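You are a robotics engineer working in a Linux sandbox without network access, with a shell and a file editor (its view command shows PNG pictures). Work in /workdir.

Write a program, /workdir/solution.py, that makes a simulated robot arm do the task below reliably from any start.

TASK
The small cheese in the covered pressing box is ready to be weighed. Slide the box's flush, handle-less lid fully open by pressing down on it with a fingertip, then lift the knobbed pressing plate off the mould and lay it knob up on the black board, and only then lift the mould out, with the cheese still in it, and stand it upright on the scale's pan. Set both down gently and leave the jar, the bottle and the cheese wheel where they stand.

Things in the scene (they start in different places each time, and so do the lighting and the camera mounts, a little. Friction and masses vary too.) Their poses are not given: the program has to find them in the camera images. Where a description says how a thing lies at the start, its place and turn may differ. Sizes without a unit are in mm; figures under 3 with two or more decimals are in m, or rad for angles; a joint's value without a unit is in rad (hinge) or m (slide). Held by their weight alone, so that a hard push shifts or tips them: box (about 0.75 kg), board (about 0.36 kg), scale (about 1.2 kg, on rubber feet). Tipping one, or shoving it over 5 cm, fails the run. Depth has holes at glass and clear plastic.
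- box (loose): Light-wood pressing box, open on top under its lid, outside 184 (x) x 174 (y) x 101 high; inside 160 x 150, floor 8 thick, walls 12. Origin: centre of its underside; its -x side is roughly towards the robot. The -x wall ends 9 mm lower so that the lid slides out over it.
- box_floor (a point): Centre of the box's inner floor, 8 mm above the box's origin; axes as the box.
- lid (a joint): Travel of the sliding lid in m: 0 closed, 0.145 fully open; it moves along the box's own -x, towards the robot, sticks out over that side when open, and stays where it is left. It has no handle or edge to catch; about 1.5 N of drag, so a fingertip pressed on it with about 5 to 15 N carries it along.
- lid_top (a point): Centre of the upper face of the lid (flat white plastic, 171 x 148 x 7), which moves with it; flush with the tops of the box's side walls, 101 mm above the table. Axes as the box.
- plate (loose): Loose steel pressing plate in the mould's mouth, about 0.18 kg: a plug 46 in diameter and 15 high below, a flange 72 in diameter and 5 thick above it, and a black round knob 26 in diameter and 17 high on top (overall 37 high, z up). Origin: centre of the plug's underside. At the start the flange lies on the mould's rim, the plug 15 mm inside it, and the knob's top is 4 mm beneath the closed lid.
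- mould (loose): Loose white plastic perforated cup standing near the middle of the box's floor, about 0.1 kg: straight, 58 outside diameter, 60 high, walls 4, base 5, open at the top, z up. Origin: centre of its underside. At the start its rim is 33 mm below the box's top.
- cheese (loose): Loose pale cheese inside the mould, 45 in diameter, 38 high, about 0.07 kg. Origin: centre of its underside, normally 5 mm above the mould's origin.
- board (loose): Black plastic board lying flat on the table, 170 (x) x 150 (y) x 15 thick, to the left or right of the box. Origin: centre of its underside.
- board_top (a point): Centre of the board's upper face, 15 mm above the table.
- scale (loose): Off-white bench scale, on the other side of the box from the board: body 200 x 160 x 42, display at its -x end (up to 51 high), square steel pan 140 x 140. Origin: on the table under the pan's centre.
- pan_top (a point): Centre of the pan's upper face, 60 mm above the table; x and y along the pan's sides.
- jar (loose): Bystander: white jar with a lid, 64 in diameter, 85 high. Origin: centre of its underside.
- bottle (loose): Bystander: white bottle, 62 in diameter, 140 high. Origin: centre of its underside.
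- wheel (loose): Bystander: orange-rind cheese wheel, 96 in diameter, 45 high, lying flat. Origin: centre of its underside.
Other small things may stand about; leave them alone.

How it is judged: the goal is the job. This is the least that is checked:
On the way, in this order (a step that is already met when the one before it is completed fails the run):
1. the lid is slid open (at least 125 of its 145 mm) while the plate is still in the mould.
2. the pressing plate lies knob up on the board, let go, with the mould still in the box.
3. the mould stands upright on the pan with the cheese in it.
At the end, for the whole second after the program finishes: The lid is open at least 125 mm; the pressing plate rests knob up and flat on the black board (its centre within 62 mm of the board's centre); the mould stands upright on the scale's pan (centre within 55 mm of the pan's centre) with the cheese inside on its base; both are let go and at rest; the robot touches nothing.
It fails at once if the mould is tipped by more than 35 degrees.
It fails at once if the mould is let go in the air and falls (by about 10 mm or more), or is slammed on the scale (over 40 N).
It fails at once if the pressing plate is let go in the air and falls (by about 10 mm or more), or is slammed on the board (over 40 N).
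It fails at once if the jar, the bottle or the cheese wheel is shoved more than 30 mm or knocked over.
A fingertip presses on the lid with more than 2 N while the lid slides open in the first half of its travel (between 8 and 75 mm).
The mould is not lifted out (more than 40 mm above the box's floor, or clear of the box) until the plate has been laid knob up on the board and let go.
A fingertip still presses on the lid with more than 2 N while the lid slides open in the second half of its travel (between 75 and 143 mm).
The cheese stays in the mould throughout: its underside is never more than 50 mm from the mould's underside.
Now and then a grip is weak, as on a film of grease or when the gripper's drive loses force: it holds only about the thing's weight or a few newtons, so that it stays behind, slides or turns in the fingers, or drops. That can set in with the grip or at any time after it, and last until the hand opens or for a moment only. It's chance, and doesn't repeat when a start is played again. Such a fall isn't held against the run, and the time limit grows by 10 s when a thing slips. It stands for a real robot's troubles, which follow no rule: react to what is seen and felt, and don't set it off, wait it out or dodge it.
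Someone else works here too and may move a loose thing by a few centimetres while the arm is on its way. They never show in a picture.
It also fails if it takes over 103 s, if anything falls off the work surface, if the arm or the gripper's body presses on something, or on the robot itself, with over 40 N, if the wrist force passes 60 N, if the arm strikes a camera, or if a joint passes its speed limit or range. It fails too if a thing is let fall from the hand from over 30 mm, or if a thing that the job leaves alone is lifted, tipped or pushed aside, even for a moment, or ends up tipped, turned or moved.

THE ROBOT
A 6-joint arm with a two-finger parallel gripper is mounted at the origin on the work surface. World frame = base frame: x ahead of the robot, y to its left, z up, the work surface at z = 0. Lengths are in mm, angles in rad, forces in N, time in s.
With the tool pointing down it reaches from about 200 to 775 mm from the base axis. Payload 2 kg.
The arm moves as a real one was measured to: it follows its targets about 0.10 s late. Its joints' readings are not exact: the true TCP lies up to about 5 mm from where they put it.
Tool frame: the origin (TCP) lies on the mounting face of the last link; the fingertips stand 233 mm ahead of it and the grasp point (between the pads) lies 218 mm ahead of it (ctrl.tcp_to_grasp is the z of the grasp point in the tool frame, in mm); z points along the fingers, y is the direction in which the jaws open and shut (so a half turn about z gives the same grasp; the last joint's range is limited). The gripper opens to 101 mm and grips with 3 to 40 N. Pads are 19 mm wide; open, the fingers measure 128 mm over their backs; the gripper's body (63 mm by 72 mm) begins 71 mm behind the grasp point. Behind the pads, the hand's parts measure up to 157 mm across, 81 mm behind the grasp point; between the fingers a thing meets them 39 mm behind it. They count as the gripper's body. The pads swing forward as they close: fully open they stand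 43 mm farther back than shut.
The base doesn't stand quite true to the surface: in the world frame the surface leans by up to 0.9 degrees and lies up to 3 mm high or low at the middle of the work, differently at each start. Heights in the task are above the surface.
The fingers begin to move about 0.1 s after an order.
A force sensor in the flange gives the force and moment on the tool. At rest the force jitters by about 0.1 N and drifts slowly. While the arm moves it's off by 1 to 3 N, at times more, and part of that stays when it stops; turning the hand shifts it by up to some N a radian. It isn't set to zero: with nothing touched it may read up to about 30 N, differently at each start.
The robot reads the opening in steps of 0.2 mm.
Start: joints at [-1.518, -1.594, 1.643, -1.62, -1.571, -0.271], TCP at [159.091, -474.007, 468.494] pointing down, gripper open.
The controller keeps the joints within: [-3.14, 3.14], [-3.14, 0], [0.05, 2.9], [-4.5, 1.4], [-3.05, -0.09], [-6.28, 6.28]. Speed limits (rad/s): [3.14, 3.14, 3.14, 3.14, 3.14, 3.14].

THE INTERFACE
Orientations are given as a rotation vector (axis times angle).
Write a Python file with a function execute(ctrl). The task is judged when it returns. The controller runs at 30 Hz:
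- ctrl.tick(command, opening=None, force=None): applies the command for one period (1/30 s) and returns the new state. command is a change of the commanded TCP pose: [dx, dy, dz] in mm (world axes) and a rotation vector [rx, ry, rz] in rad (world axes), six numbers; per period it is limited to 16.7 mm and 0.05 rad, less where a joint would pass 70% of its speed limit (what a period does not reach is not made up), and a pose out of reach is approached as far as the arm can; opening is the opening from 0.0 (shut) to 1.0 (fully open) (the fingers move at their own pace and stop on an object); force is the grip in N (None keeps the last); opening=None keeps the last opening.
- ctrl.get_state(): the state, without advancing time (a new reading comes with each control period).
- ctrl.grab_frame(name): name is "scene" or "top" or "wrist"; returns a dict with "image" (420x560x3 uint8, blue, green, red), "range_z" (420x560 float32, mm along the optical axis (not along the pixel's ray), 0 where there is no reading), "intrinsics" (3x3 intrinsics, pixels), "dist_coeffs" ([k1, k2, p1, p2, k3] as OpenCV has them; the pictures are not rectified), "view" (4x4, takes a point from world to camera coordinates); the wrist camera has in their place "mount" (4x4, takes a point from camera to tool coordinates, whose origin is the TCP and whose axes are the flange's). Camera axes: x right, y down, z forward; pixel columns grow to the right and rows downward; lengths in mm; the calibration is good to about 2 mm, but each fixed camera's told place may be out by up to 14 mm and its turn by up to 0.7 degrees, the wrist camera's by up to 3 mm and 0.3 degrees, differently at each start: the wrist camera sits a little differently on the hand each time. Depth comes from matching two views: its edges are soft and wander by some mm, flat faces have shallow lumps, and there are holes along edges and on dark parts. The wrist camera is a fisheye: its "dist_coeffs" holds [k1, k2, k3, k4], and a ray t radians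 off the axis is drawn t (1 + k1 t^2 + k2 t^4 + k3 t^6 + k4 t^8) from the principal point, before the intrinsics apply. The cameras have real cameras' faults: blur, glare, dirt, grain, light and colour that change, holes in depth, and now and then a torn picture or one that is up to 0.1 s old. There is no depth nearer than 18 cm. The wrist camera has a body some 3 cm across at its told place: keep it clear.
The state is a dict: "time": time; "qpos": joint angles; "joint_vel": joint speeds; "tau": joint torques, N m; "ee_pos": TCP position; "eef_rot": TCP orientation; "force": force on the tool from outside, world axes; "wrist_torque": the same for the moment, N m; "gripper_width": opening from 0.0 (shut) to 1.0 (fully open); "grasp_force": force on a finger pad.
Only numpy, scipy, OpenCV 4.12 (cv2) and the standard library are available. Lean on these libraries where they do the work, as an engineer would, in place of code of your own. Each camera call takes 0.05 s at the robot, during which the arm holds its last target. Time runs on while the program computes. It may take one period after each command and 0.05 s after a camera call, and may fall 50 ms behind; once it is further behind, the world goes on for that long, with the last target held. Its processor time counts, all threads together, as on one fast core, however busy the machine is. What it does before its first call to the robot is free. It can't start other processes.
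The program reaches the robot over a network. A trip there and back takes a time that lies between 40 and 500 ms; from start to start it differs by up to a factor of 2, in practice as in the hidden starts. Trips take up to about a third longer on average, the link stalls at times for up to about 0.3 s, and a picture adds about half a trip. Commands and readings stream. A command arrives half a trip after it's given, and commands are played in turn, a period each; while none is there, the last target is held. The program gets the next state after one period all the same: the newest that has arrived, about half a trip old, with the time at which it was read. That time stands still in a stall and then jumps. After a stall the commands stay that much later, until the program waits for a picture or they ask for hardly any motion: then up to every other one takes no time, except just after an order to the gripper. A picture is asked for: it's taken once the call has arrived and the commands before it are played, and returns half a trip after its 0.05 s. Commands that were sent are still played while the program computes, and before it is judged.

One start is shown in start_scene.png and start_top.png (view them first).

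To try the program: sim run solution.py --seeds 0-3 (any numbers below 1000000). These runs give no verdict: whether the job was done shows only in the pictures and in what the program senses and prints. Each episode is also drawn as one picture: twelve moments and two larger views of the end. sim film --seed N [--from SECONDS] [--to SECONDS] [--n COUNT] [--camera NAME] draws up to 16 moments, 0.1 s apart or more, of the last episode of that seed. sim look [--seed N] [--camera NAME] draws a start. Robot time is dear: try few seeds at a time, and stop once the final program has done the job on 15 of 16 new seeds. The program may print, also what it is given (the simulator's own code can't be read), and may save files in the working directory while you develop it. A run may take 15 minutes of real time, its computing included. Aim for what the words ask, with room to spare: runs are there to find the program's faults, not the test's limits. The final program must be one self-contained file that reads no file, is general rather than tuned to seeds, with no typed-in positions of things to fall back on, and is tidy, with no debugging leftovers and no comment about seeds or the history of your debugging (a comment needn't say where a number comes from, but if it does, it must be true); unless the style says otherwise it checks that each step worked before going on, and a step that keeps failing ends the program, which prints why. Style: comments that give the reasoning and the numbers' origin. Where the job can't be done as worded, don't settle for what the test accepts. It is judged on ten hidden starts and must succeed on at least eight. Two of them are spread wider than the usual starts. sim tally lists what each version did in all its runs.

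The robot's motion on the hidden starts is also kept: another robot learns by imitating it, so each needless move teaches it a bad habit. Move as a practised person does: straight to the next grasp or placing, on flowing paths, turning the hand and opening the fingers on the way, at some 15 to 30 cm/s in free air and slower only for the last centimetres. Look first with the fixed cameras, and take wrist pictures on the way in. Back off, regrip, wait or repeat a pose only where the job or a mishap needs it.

View /workdir/start_scene.png

View /workdir/start_top.png

```bash
cd /workdir; ls -la; sim --help; sim run --help; sim look --help; sim film --help; nproc; python3 -c "import matplotlib; print(1)"
```

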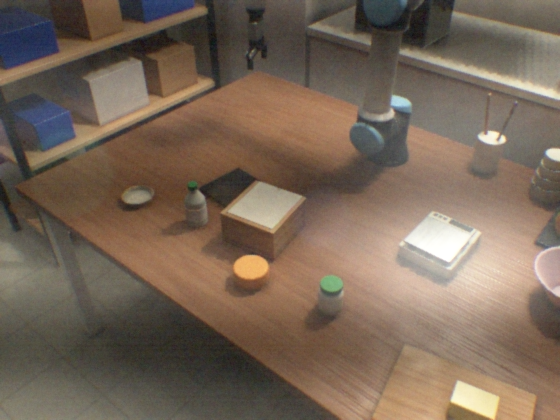

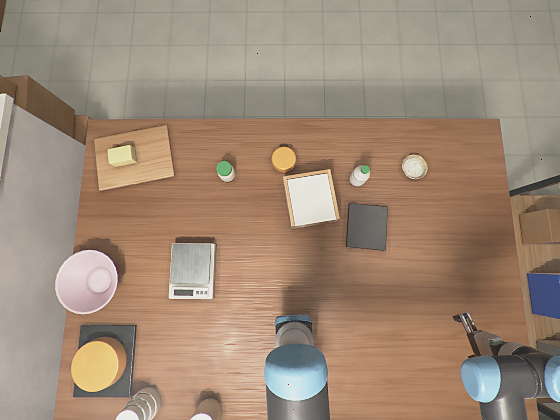

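```text
total 648
drwxr-xr-x  3 agent agent   4096 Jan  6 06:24 .
drwxr-xr-x 23 root  root    4096 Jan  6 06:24 ..
drwxr-xr-x  2 agent agent   4096 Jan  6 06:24 pics
-rw-r--r--  1 agent agent 334565 Jan  1  1970 start_scene.png
-rw-r--r--  1 agent agent 314464 Jan  1  1970 start_top.png
usage: sim [-h] {run,look,film,tally} ...

positional arguments:
  {run,look,film,tally}

options:
  -h, --help            show this help message and exit
usage: sim run [-h] [--seeds SEEDS] [--film] program

positional arguments:
  program

options:
  -h, --help     show this help message and exit
  --seeds SEEDS
  --film
usage: sim look [-h] [--seed SEED] [--camera CAMERA]

options:
  -h, --help       show this help message and exit
  --seed SEED
  --camera CAMERA
usage: sim film [-h] [--seed SEED] [--from START] [--to STOP] [--n N]
                [--camera CAMERA]

options:
  -h, --help       show this help message and exit
  --seed SEED
  --from START
  --to STOP
  --n N
  --camera CAMERA
4
Traceback (most recent call last):
  File "<string>", line 1, in <module>
    import matplotlib; print(1)
    ^^^^^^^^^^^^^^^^^
ModuleNotFoundError: No module named 'matplotlib'
```

```bash
cd /workdir; for s in 1 2 3 4 5 6; do sim look --seed $s --camera top; done; sim look --seed 1 --camera wrist; ls pics; python3 -c "import cv2,scipy,numpy;print(cv2.__version__,scipy.__version__,numpy.__version__)"
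```

```text
picture: /workdir/pics/look_1.png
picture: /workdir/pics/look_2.png
picture: /workdir/pics/look_3.png
picture: /workdir/pics/look_4.png
picture: /workdir/pics/look_5.png
picture: /workdir/pics/look_6.png
picture: /workdir/pics/look_7.png
look_1.png
look_2.png
look_3.png
look_4.png
look_5.png
look_6.png
look_7.png
4.12.0 1.16.1 2.3.5
```

```bash
cd /workdir; python3 -c "
import cv2,numpy as np
I=[cv2.imread(f'pics/look_{i}.png') for i in range(1,8)]
print([i.shape for i in I])
cv2.imwrite('m.png',np.vstack([np.hstack(I[:3]),np.hstack(I[3:6])]))"
```

View /workdir/m.png

View /workdir/pics/look_7.png

```text
[(420, 560, 3), (420, 560, 3), (420, 560, 3), (420, 560, 3), (420, 560, 3), (420, 560, 3), (420, 560, 3)]
```

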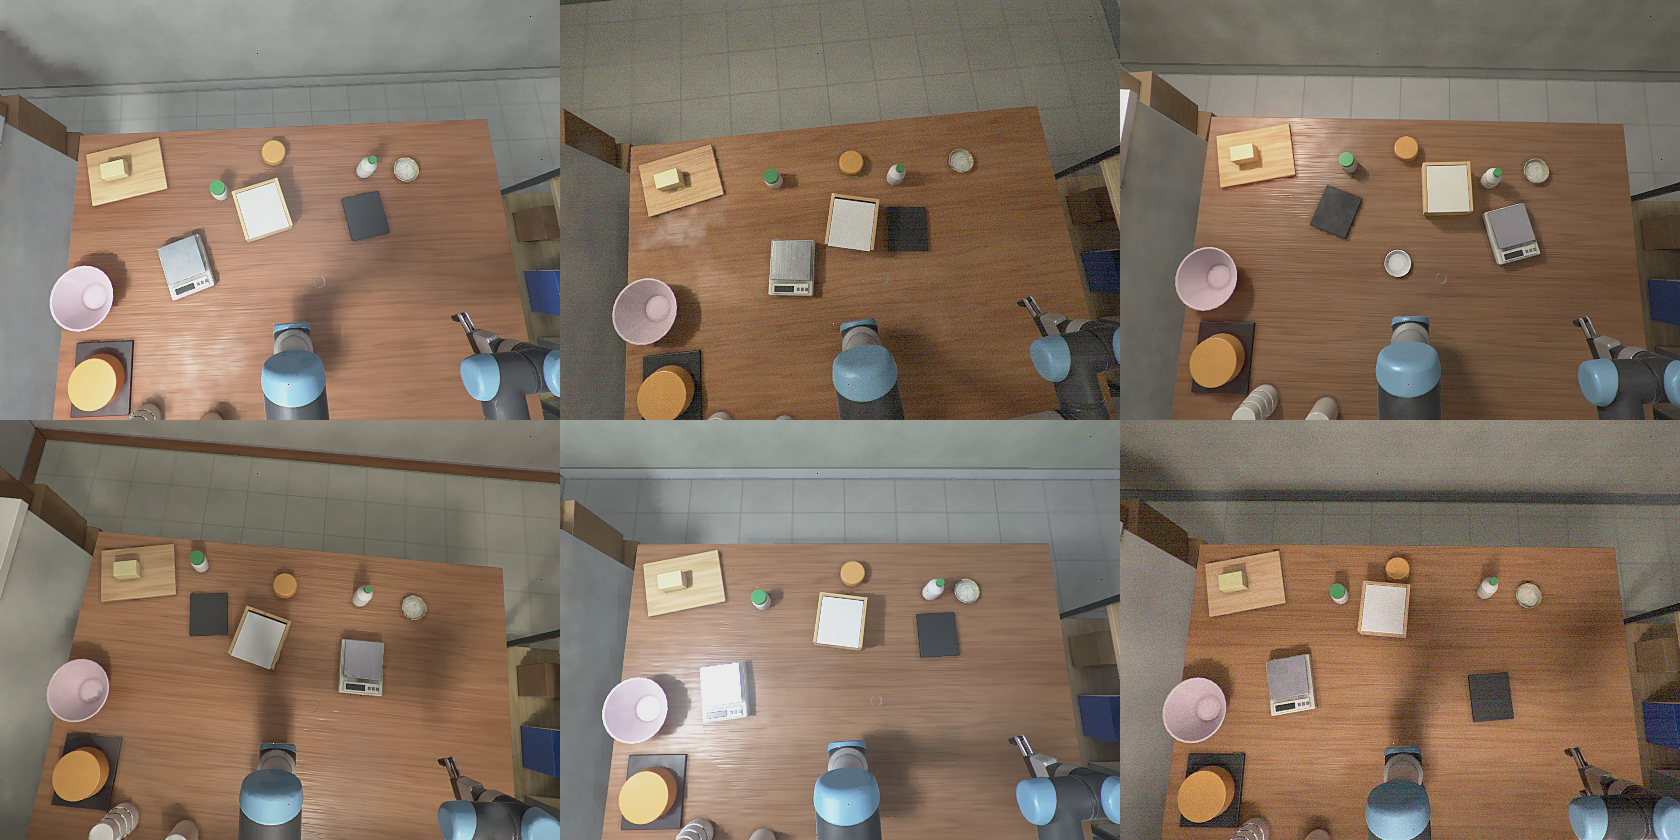

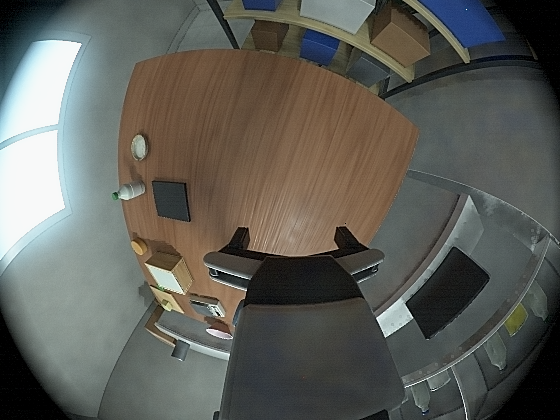

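```bash
cd /workdir; mkdir -p data; cat > grab.py <<'E'
import pickle, os, numpy as np, time
def execute(ctrl):
    s=ctrl.get_state()
    out={'state':s,'frames':[]}
    for n in ['top','scene','wrist','top']:
        f=ctrl.grab_frame(n); out['frames'].append((n,f)); print(n, ctrl.get_state()['time'])
    k=len(os.listdir('data'))
    name='data/s_%d_%d.pkl'%(k,int(out['frames'][0][1]['image'].sum())%100000)
    pickle.dump(out,open(name,'wb')); print(name)
    if k==0:
        print(s, ctrl.tcp_to_grasp, [a for a in dir(ctrl) if a[0]!='_'])
        for n,f in out['frames'][:3]: print(n,{k:v for k,v in f.items() if k not in('image','range_z')})
E
time sim run grab.py --seeds 1-8
```

```text
seed 1: ran (2.2 s)
  peaks (forces smoothed over 0.04 s; joint_speed as a share of its limit): {'wrist_N': 0.02, 'joint_speed': 0.0}
  printed:
    top 0.1667
    scene 0.3667
    wrist 0.6167
    top 0.8333
    data/s_2_14317.pkl
seed 2: ran (2.14 s)
  peaks (forces smoothed over 0.04 s; joint_speed as a share of its limit): {'wrist_N': 0.02, 'joint_speed': 0.0}
  printed:
    top 0.2333
    scene 0.4167
    wrist 0.6083
    top 0.8
    data/s_1_9794.pkl
seed 3: ran (2.11 s)
  peaks (forces smoothed over 0.04 s; joint_speed as a share of its limit): {'wrist_N': 0.02, 'joint_speed': 0.0}
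  printed:
    top 0.1583
    scene 0.35
    wrist 0.55
    top 0.75
    data/s_0_56495.pkl
    {'time': 0.0, 'qpos': array([-1.5183  , -1.5939  ,  1.6434  , -1.6203  , -1.5708  , -0.271296]), 'joint_vel': array([-1.11316234e-03,  8.43628488e-04, -6.25839723e-05,  1.15747256e-03,
           -8.29230226e-04, -9.46341838e-04]), 'tau': array([-3.75559565e-01, -2.14432022e+01, -2.25059532e+01, -2.38982290e+00,
           -1.70294372e-02, -3.87246457e-03]), 'ee_pos': array([ 159.09100655, -474.00717053,  468.49386732]), 'eef_rot': array([ 2.55046226e+00, -1.83431574e+00, -8.90900846e-07]), 'force': array([2.33463228, 0.13905851, 0.50797278]), 'wrist_torque': array([-0.00590072, -0.02980463,  0.02179635]), 'grasp_force': 0.0, 'gripper_width': 0.9993452380952381} 218.5 ['PlanningError', 'get_state', 'grab_frame', 'tcp_to_grasp', 'tick']
    top {'intrinsics': array([[320.55625,   0.     , 281.67   ],
           [  0.     , 320.6525 , 203.83875],
           [  0.     ,   0.     ,   1.     ]]), 'dist_coeffs': array([-0.0326 ,  0.03686, -0.00016, -0.00024, -0.01284]), 'view': array([[ 2.34470633e-02, -9.99708416e-01, -5.77226924e-03,
             2.45627586e+01],
           [-9.82439548e-01, -2.19722262e-02, -1.85282905e-01,
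             5.87441605e+02],
           [ 1.85102050e-01,  1.00152456e-02, -9.82668268e-01,
             1.14202596e+03],
           [ 0.00000000e+00,  0.00000000e+00,  0.00000000e+00,
             1.00000000e+00]])}
    scene {'intrinsics': array([[529.43333333,   0.        , 294.2       ],
           [  0.        , 529.43333333, 221.98333333],
           [  0.        ,   0.        ,   1.        ]]), 'dist_coeffs': array([-0.0024,  0.    ,  0.    ,  0.    ,  0.    ]), 'view': array([[-6.29840228e-01,  7.76575623e-01, -1.52180367e-02,
             3.67758368e+02],
           [ 5.16282708e-01,  4.03931447e-01, -7.55176504e-01,
            -2.68525591e+02],
           [-5.80304620e-01, -4.83497351e-01, -6.55344840e-01,
             1.90435370e+03],
           [ 0.00000000e+00,  0.00000000e+00,  0.00000000e+00,
             1.00000000e+00]])}
    wrist {'intrinsics': array([[133.4375 ,   0.     , 280.375  ],
           [  0.     , 133.175  , 207.44375],
           [  0.     ,   0.     ,   1.     ]]), 'dist_coeffs': array([ 0.1013, -0.0175,  0.    ,  0.    ]), 'mount': array([[ 5.04756795e-05, -9.27947350e-01, -3.72711299e-01,
             8.33635203e+01],
           [ 9.99999802e-01, -1.87042984e-04,  6.01113277e-04,
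            -1.58933161e+01],
           [-6.27514506e-04, -3.72711256e-01,  9.27947157e-01,
             6.03304133e+01],
           [ 0.00000000e+00,  0.00000000e+00,  0.00000000e+00,
             1.00000000e+00]])}
seed 4: ran (2.2 s)
  peaks (forces smoothed over 0.04 s; joint_speed as a share of its limit): {'wrist_N': 0.02, 'joint_speed': 0.0}
  printed:
    top 0.1667
    scene 0.3917
    wrist 0.6333
    top 0.85
    data/s_3_47362.pkl
seed 5: ran (2.37 s)
  peaks (forces smoothed over 0.04 s; joint_speed as a share of its limit): {'wrist_N': 0.02, 'joint_speed': 0.0}
  printed:
    top 0.1167
    scene 0.5167
    wrist 0.75
    top 1.0083
    data/s_4_97962.pkl
seed 6: ran (2.0 s)
  peaks (forces smoothed over 0.04 s; joint_speed as a share of its limit): {'wrist_N': 0.02, 'joint_speed': 0.0}
  printed:
    top 0.1333
    scene 0.3083
    wrist 0.4833
    top 0.6583
    data/s_5_42007.pkl
seed 7: ran (2.24 s)
  peaks (forces smoothed over 0.04 s; joint_speed as a share of its limit): {'wrist_N': 0.03, 'joint_speed': 0.0}
  printed:
    top 0.1667
    scene 0.4083
    wrist 0.6333
    top 0.8833
    data/s_6_57482.pkl
seed 8: ran (2.07 s)
  peaks (forces smoothed over 0.04 s; joint_speed as a share of its limit): {'wrist_N': 0.03, 'joint_speed': 0.0}
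  printed:
    top 0.1417
    scene 0.35
    wrist 0.5333
    top 0.7167
    data/s_7_43841.pkl
8 run

real	0m8.514s
user	0m0.025s
sys	0m0.000s
```

```bash
cd /workdir; cat > v1.py <<'E'
import pickle,glob,cv2,numpy as np
from scipy.spatial.transform import Rotation as R
def cloud(f,T):
    h,w=f['range_z'].shape
    uv=np.stack(np.meshgrid(np.arange(w),np.arange(h)),-1).reshape(-1,1,2).astype(np.float64)
    n=cv2.undistortPoints(uv,f['intrinsics'],f['dist_coeffs']).reshape(h,w,2)
    P=np.dstack([n,np.ones((h,w))])*f['range_z'][...,None]
    return P@T[:3,:3].T+T[:3,3]
rows=[]
for fn in sorted(glob.glob('data/s_*'))[:3]:
    d=pickle.load(open(fn,'rb'))
    r=[]
    for n,f in d['frames'][:2]:
        T=np.linalg.inv(f['view']); print(n,T[:3,3])
        P=cloud(f,T)
        c=cv2.applyColorMap(np.clip((P[...,2]+20)*255/140,0,255).astype(np.uint8),cv2.COLORMAP_TURBO); c[f['range_z']==0]=0
        r.append(c)
    f=d['frames'][2][1]; c=cv2.applyColorMap(np.clip(f['range_z']/3,0,255).astype(np.uint8),cv2.COLORMAP_TURBO); r.append(c)
    print(f['mount'][:3,3])
    rows.append(np.hstack(r))
cv2.imwrite('m.png',np.vstack(rows))
E
python3 v1.py
```

View /workdir/m.png

```text
top [ 365.15859351   26.02532584 1231.21734424]
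scene [1475.36938304  743.62371446 1050.82071107]
[ 83.36352033 -15.89331614  60.33041332]
top [ 368.16748614   34.7797018  1236.55870676]
scene [1486.33705549  750.94377413 1044.30031497]
[ 83.36300614 -15.89426492  60.32979608]
top [ 368.20499124   35.53120395 1226.13407702]
scene [1491.07310508  730.91004774  999.30929495]
[ 83.36349764 -15.89417403  60.33036072]
```

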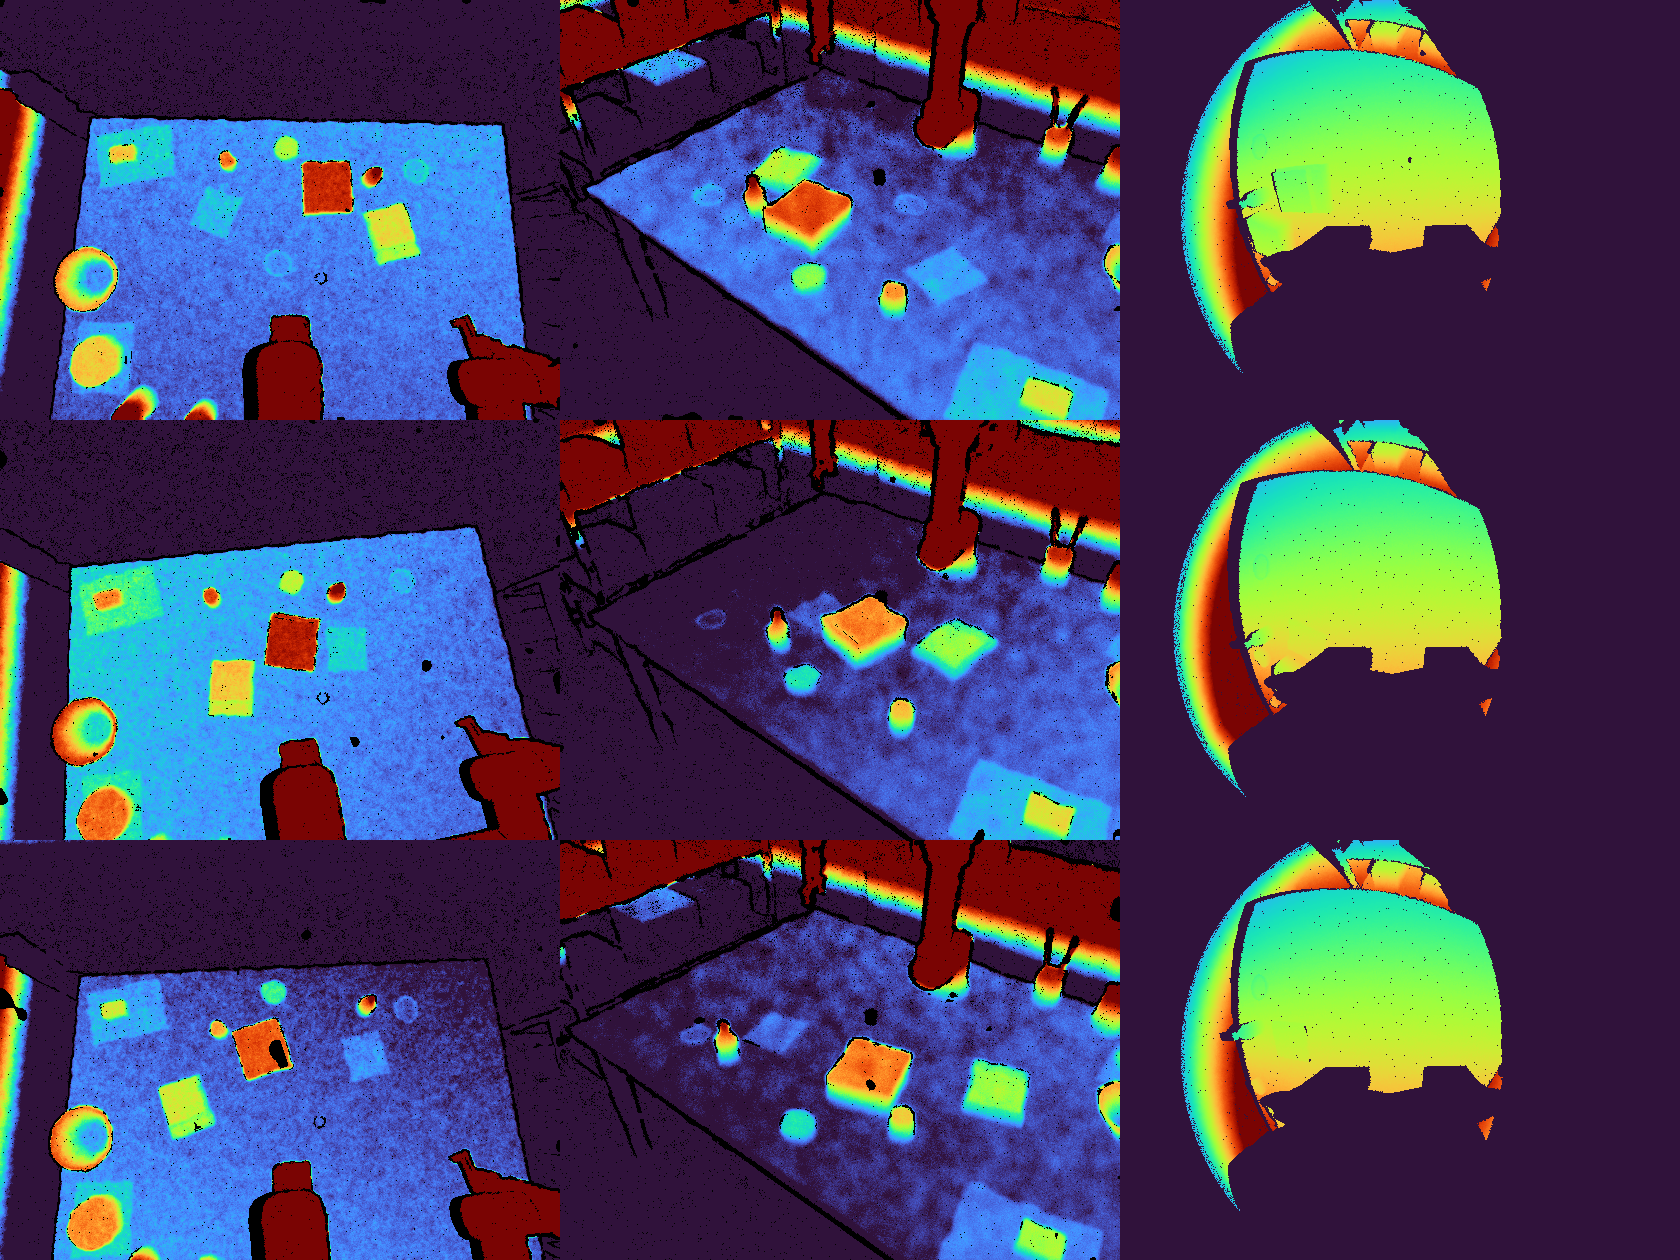

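```bash
cd /workdir; cat > lib0.py <<'E'
import cv2, numpy as np
from scipy.spatial.transform import Rotation
cv2.setNumThreads(1)
DT=1/30; TIP=233.
def rot2(a):
    c,s=np.cos(a),np.sin(a); return np.array([[c,-s],[s,c]])
class View:
    rays={}
    def __init__(s,name,f,state=None):
        s.fish='mount' in f
        s.K,s.D=f['intrinsics'],np.asarray(f['dist_coeffs'],float)
        if s.fish:
            T=np.eye(4); T[:3,:3]=Rotation.from_rotvec(state['eef_rot']).as_matrix(); T[:3,3]=state['ee_pos']
            T=T@f['mount']
        else: T=np.linalg.inv(f['view'])
        s.R,s.eye=T[:3,:3],T[:3,3]
        s.image=f['image']; z=f['range_z']
        if name not in View.rays: View.rays[name]=s.make_rays(z.shape)
        r=View.rays[name]
        s.ok=(z>0)&np.isfinite(r[...,0])
        s.P=cv2.transform(r*z[...,None],T[:3].astype(np.float32))
        s.fit_table()
    def make_rays(s,shape):
        v,u=np.indices(shape,dtype=np.float32)
        if s.fish:
            x,y=(u-s.K[0,2])/s.K[0,0],(v-s.K[1,2])/s.K[1,1]
            r=np.hypot(x,y)+1e-9; t=np.linspace(0,1.3,300)
            k=np.interp(r,s.bend(t),np.tan(t),right=np.nan)/r
            n=np.dstack([x*k,y*k])
        else:
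            n=cv2.undistortPoints(np.dstack([u,v]).reshape(-1,1,2),s.K,s.D).reshape(*shape,2)
        return np.dstack([n,np.ones(shape)]).astype(np.float32)
    def bend(s,t):
        return t*np.polyval(np.r_[s.D[::-1],1],t*t)
    def fit_table(s):
        p=s.P[::5,::5][s.ok[::5,::5]].astype(float)
        p=p[(p[:,0]>150)&(p[:,0]<850)&(abs(p[:,1])<600)&(abs(p[:,2])<45)]
        if s.fish: p=p[np.hypot(*(p[:,:2]-s.eye[:2]).T)<400]
        A=np.c_[p[:,:2],np.ones(len(p))]
        c=np.array([0,0,np.median(p[:,2])])
        for tol in (20,12,8,6,4,4):
            k=abs(p[:,2]-A@c)<tol
            c=np.linalg.lstsq(A[k],p[k,2],rcond=None)[0]
        s.plane=c; s.res=np.std(p[k,2]-A[k]@c)
        s.H=cv2.transform(s.P,np.array([[-c[0],-c[1],1,-c[2]]],np.float32)); s.H[~s.ok]=np.nan
    def project(s,p):
        q=(p-s.eye)@s.R
        if s.fish:
            r=np.hypot(q[...,0],q[...,1])+1e-9
            k=s.bend(np.minimum(np.arctan2(r,q[...,2]),1.6))/r
            x,y=q[...,0]*k,q[...,1]*k
        else:
            x,y=q[...,0]/q[...,2],q[...,1]/q[...,2]; r2=x*x+y*y
            k=1+r2*(s.D[0]+r2*(s.D[1]+r2*s.D[4])); x,y=x*k,y*k
        return (x*s.K[0,0]+s.K[0,2]).astype(np.float32),(y*s.K[1,1]+s.K[1,2]).astype(np.float32)
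    def cut(s,centre,yaw,half,cell,h):
        g=np.arange(-half,half+cell/2,cell)
        xy=np.stack(np.meshgrid(g,g,indexing='ij'),-1)@rot2(yaw).T+centre
        u,v=s.project(np.dstack([xy,xy@s.plane[:2]+s.plane[2]+h]))
        return xy,cv2.remap(s.H,u,v,cv2.INTER_NEAREST,borderValue=np.nan),cv2.remap(s.image,u,v,cv2.INTER_LINEAR)
def hcol(H,lo=-10,hi=120):
    c=cv2.applyColorMap(np.clip((np.nan_to_num(H)-lo)*255/(hi-lo),0,255).astype(np.uint8),cv2.COLORMAP_TURBO); c[np.isnan(H)]=0; return c
def find_rect(view,size,h,lo,hi,centre,half,cell,yaws,dark=False):
    xy,H,im=view.cut(centre,0,half,cell,h)
    hit=(H>lo)&(H<hi); miss=H<=lo
    if dark:
        v=im.max(2); d=v<0.65*np.median(v[abs(H)<5])
        hit=d&~(H>hi)&~(H<3); miss=~hit&~(H>hi)&~np.isnan(H)
    ev=hit.astype(np.float32)-miss
    n=len(ev); best=(-1e9,)
    a,b=[int(round(x/cell/2))*2+1 for x in np.array(size)-cell]; m=2*int(round(12/cell))
    for yaw in yaws:
        M=cv2.getRotationMatrix2D(((n-1)/2,(n-1)/2),-np.degrees(yaw),1)
        e=cv2.warpAffine(ev,M,(n,n))
        i=cv2.boxFilter(e,-1,(b,a),normalize=False,borderType=cv2.BORDER_CONSTANT)
        o=cv2.boxFilter(e,-1,(b+m,a+m),normalize=False,borderType=cv2.BORDER_CONSTANT)
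        sc=(2*i-o)/((a+m)*(b+m))
        _,v,_,(j,i)=cv2.minMaxLoc(sc)
        if v>best[0]: best=(v,centre+rot2(yaw)@((np.array([i,j])-(n-1)/2)*cell),yaw)
    return best
E
cat > v2.py <<'E'
from lib0 import *
import pickle,glob,time
ims=[]
for fn in sorted(glob.glob('data/s_*')):
    d=pickle.load(open(fn,'rb')); t=time.time()
    v=View('top',d['frames'][0][1]); t1=time.time()-t
    c=np.array([500.,0]); Y=np.radians(np.arange(-44,45,4))
    xy,H,im=v.cut(c,0,600,2,0); 
    out=[]
    t=time.time()
    for size,h,lo,hi,dk in [((184,174),101,80,115,0),((170,150),15,7,26,1),((140,140),60,52,70,0),((200,160),50,28,70,0)]:
        s,p,y=find_rect(v,size,h,lo,hi,c,600,5,Y,dk); out.append((round(s,2),p.round().tolist(),round(np.degrees(y))))
    print(fn,v.plane.round(4),round(v.res,1),out,round(t1,3),round(time.time()-t,3))
    ims.append(np.vstack([im[::-1,::-1][100:450],hcol(H)[::-1,::-1][100:450]]))
cv2.imwrite('m.png',np.vstack([np.hstack(ims[:3]),np.hstack(ims[3:6])]))
E
python3 v2.py
```

View /workdir/m.png

```text
data/s_0_56495.pkl [ 1.2900e-02 -3.2000e-03 -3.5447e+00] 2.1 [(0.89, [645.0, -125.0], 0), (0.67, [557.0, 288.0], -20), (0.79, [511.0, -366.0], 16), (0.86, [486.0, -368.0], 16)] 0.025 0.048
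data/s_1_9794.pkl [0.0063 0.0134 5.1803] 2.1 [(0.88, [540.0, -6.0], -16), (0.81, [505.0, -218.0], -8), (0.8, [430.0, 222.0], -8), (0.82, [405.0, 225.0], -8)] 0.002 0.047
data/s_2_14317.pkl [-0.0158  0.0092  0.8041] 2.1 [(0.77, [582.0, 112.0], 16), (0.83, [548.0, -276.0], 12), (0.78, [408.0, 411.0], 16), (0.84, [386.0, 400.0], 20)] 0.002 0.046
data/s_3_47362.pkl [-0.0136 -0.0018 -0.322 ] 2.1 [(0.86, [538.0, 114.0], -16), (0.86, [626.0, 326.0], 8), (0.83, [500.0, -270.0], 0), (0.87, [470.0, -265.0], 0)] 0.002 0.047
data/s_4_97962.pkl [-9.0000e-04  1.3300e-02 -5.1778e+00] 2.1 [(0.79, [604.0, 21.0], -8), (0.87, [560.0, -345.0], 0), (0.75, [386.0, 454.0], 8), (0.79, [364.0, 447.0], 4)] 0.002 0.046
data/s_5_42007.pkl [-8.900e-03 -6.600e-03  8.927e+00] 2.1 [(0.89, [661.0, 79.0], -4), (0.88, [352.0, -316.0], 4), (0.82, [411.0, 421.0], 12), (0.86, [386.0, 413.0], 8)] 0.002 0.048
data/s_6_57482.pkl [ 0.0159  0.0113 -6.1688] 2.1 [(0.87, [647.0, -71.0], -8), (0.87, [520.0, 430.0], -12), (0.76, [499.0, -441.0], -20), (0.85, [473.0, -426.0], -20)] 0.002 0.047
data/s_7_43841.pkl [-5.7000e-03 -2.2000e-03  6.2868e+00] 2.1 [(0.86, [561.0, -23.0], 12), (0.87, [471.0, -336.0], 16), (0.79, [448.0, 370.0], -20), (0.84, [423.0, 374.0], -20)] 0.003 0.047
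```

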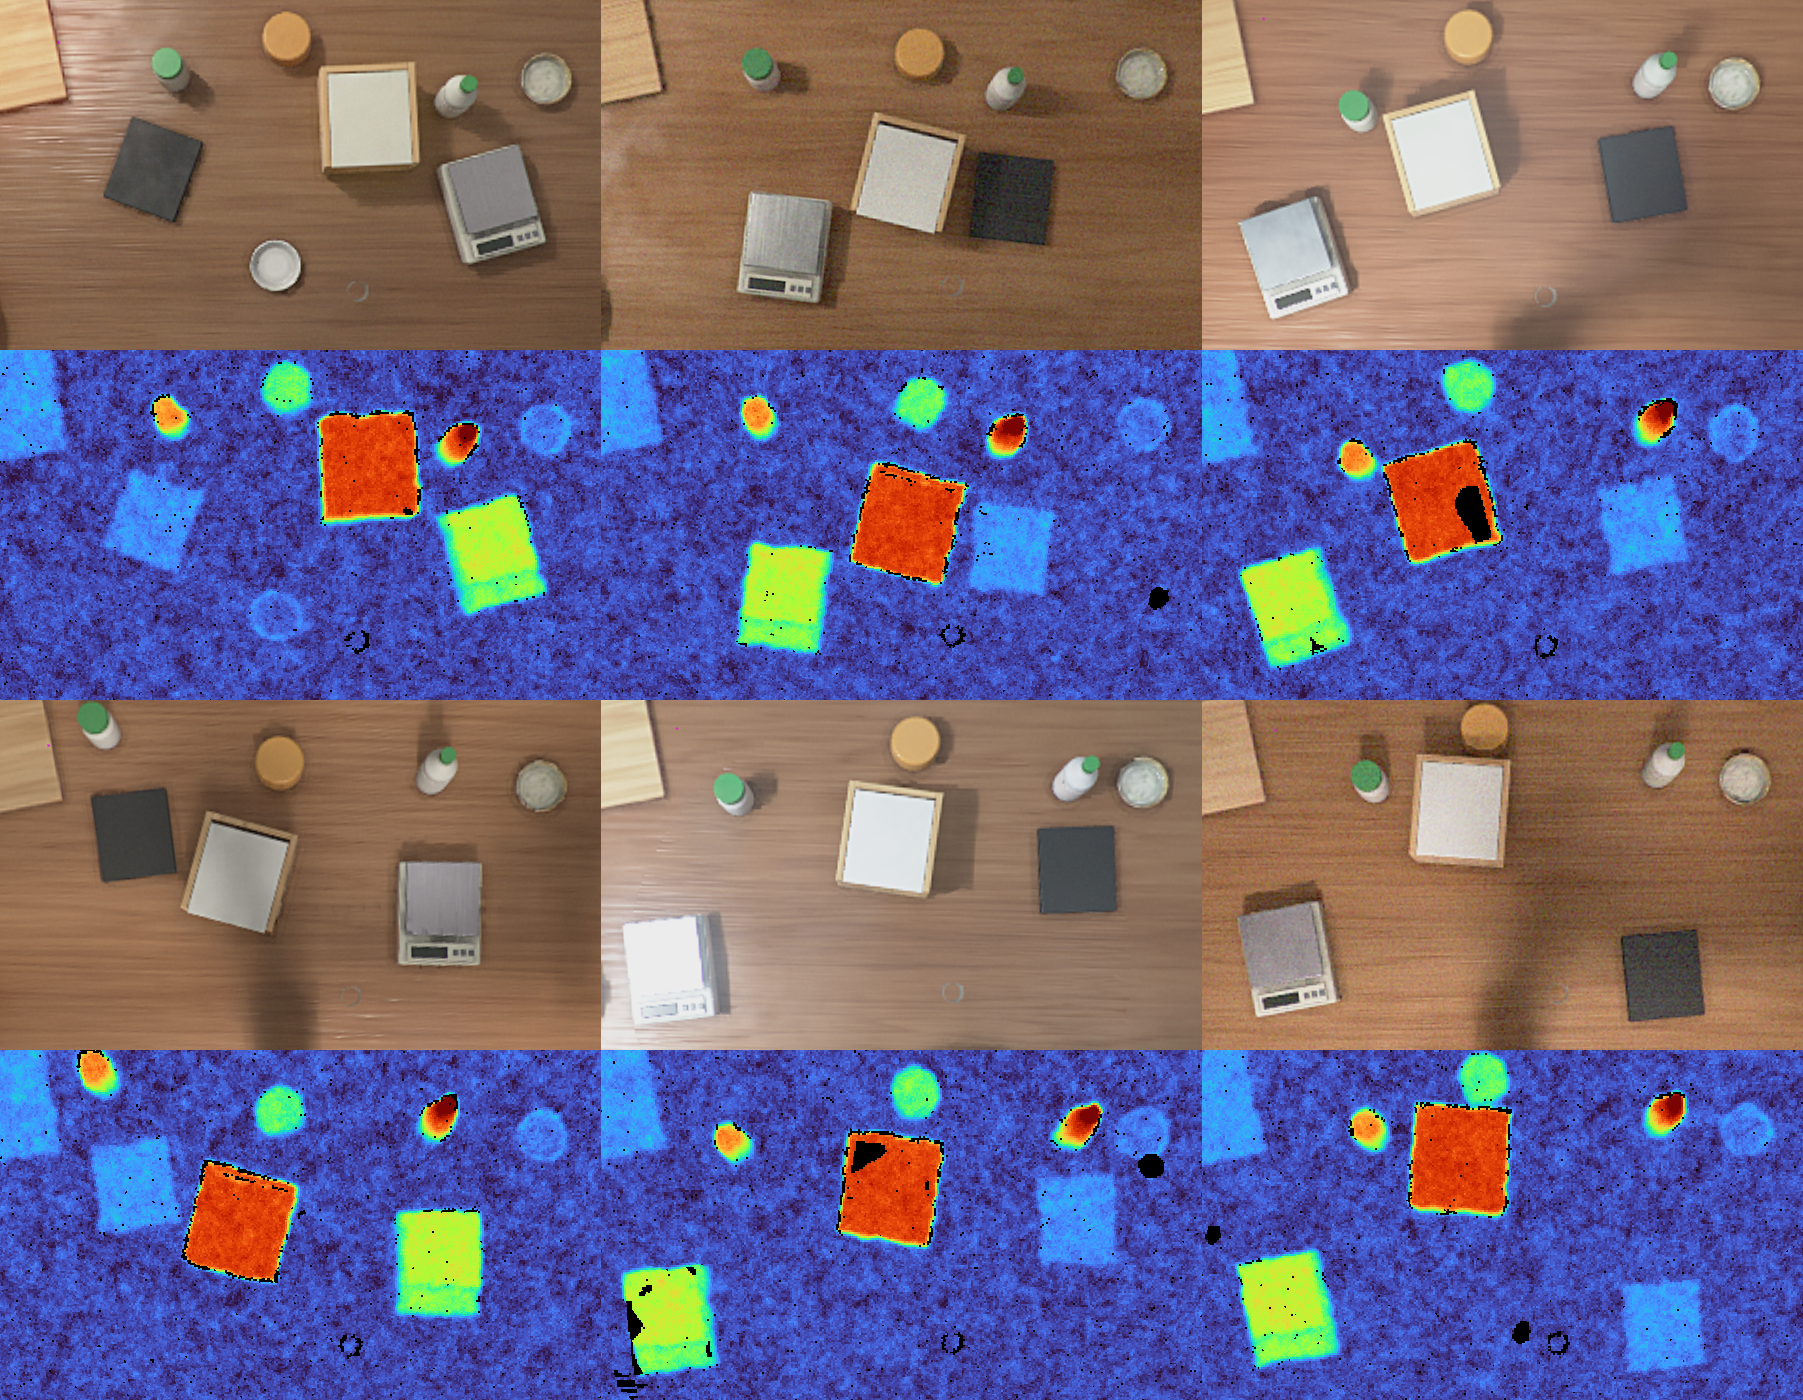

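```bash
cd /workdir; cat lib0.py > ex1.py; cat >> ex1.py <<'E'
import pickle
def execute(ctrl):
    log=[];frames=[]
    s=ctrl.get_state(); R=Rotation.from_rotvec(s['eef_rot']).as_matrix()
    cur=np.r_[s['ee_pos']-[0,0,TIP],np.arctan2(R[1,0],R[0,0])]
    def step(p,op=None,f=None):
        nonlocal cur
        d=p-cur; st=ctrl.tick([d[0],d[1],d[2],0,0,d[3]],op,f); cur=p.copy(); log.append((cur,st)); return st
    def move(p,T,op=None,f=None):
        a=cur.copy(); p=np.array(p,float); n=int(T*30)
        for i in range(1,n+1):
            t=i/n; step(a+(p-a)*(3*t*t-2*t**3),op,f)
    def wait(n,op=None,f=None):
        for i in range(n): st=step(cur,op,f)
        return st
    def pic(n='wrist'):
        f=ctrl.grab_frame(n); st=ctrl.get_state(); frames.append((n,f,st,cur.copy(),len(log))); return View(n,f,st)
    try:
        v=pic('top'); Y=np.radians(np.arange(-44,45,4)); c=np.array([500.,0])
        _,b,y=find_rect(v,(184,174),101,80,115,c,600,5,Y)
        _,bo,_=find_rect(v,(170,150),15,7,26,c,600,5,Y,1)
        _,pan,_=find_rect(v,(140,140),60,52,70,c,600,5,Y)
        ex=rot2(y)[:,0]
        move([*(b-20*ex),190,y],2.8,0.0); wait(8); v=pic()
        move([*(b+40*ex),150,y],.8,0.0); wait(8); v=pic()
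        sc,b2,y=find_rect(v,(184,174),101,85,115,b,170,2,y+np.radians(np.arange(-6,7,1)))
        print(b,b2,sc,y,v.plane); b=b2; ex=rot2(y)[:,0]
        p=b+58*ex; z=v.plane@[*p,1]+101
        move([*p,z+10,y],.8); wait(8); f0=np.mean([wait(1)['force'] for i in range(4)],0)
        while cur[2]>z-12:
            st=step(cur-[0,0,.15,0])
            if st['force'][2]-f0[2]>6: break
        print('contact',z,cur[2]); wait(15)
        for i in range(110):
            F=st['force'][2]-f0[2]; 
            st=step(cur+[*(-ex*142/110),np.clip((F-9)*0.006,-.2,.2),0])
        wait(10)
        move(cur+[0,0,45,0],.6); wait(8); pic()
        for o in (1,.8,.6,.45,.26): wait(25,o); pic()
        wait(1,.5)
        move([*(b-30*ex),135,y],.8); wait(8); pic(); pic('top'); pic('scene')
        move([*(b),125,y],.8); wait(8); pic()
        move([*(b),150,y],.4)
        move([*bo,130,y],1.8,.26); wait(8); pic()
        move([*bo,80,y],.6,.26); wait(8); pic()
        move([*bo,170,y],.6,.26)
        move([*pan,170,y],2.8,.58); wait(8); pic()
    finally:
        pickle.dump((log,frames),open('data/ex1.pkl','wb'))
E
sim run ex1.py --seeds 2
```

```text
seed 2: ran (31.37 s, 0.12 s of it while the program computed)
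  peaks (forces smoothed over 0.04 s; joint_speed as a share of its limit): {'wrist_N': 12.66, 'joint_speed': 0.25}; upsets: ['board was moved 19 mm at 23.7 s']
  printed:
    [539.82865462  -6.21918575] [531.28302158 -16.5619202 ] 0.4230862259864807 -0.22689280275926282 [ 0.00876269  0.0062637  -2.72727484]
    contact 103.23794071730205 101.68794071730161
seed 2 drawn, picture: /workdir/pics/film_9_2.png
1 run
```

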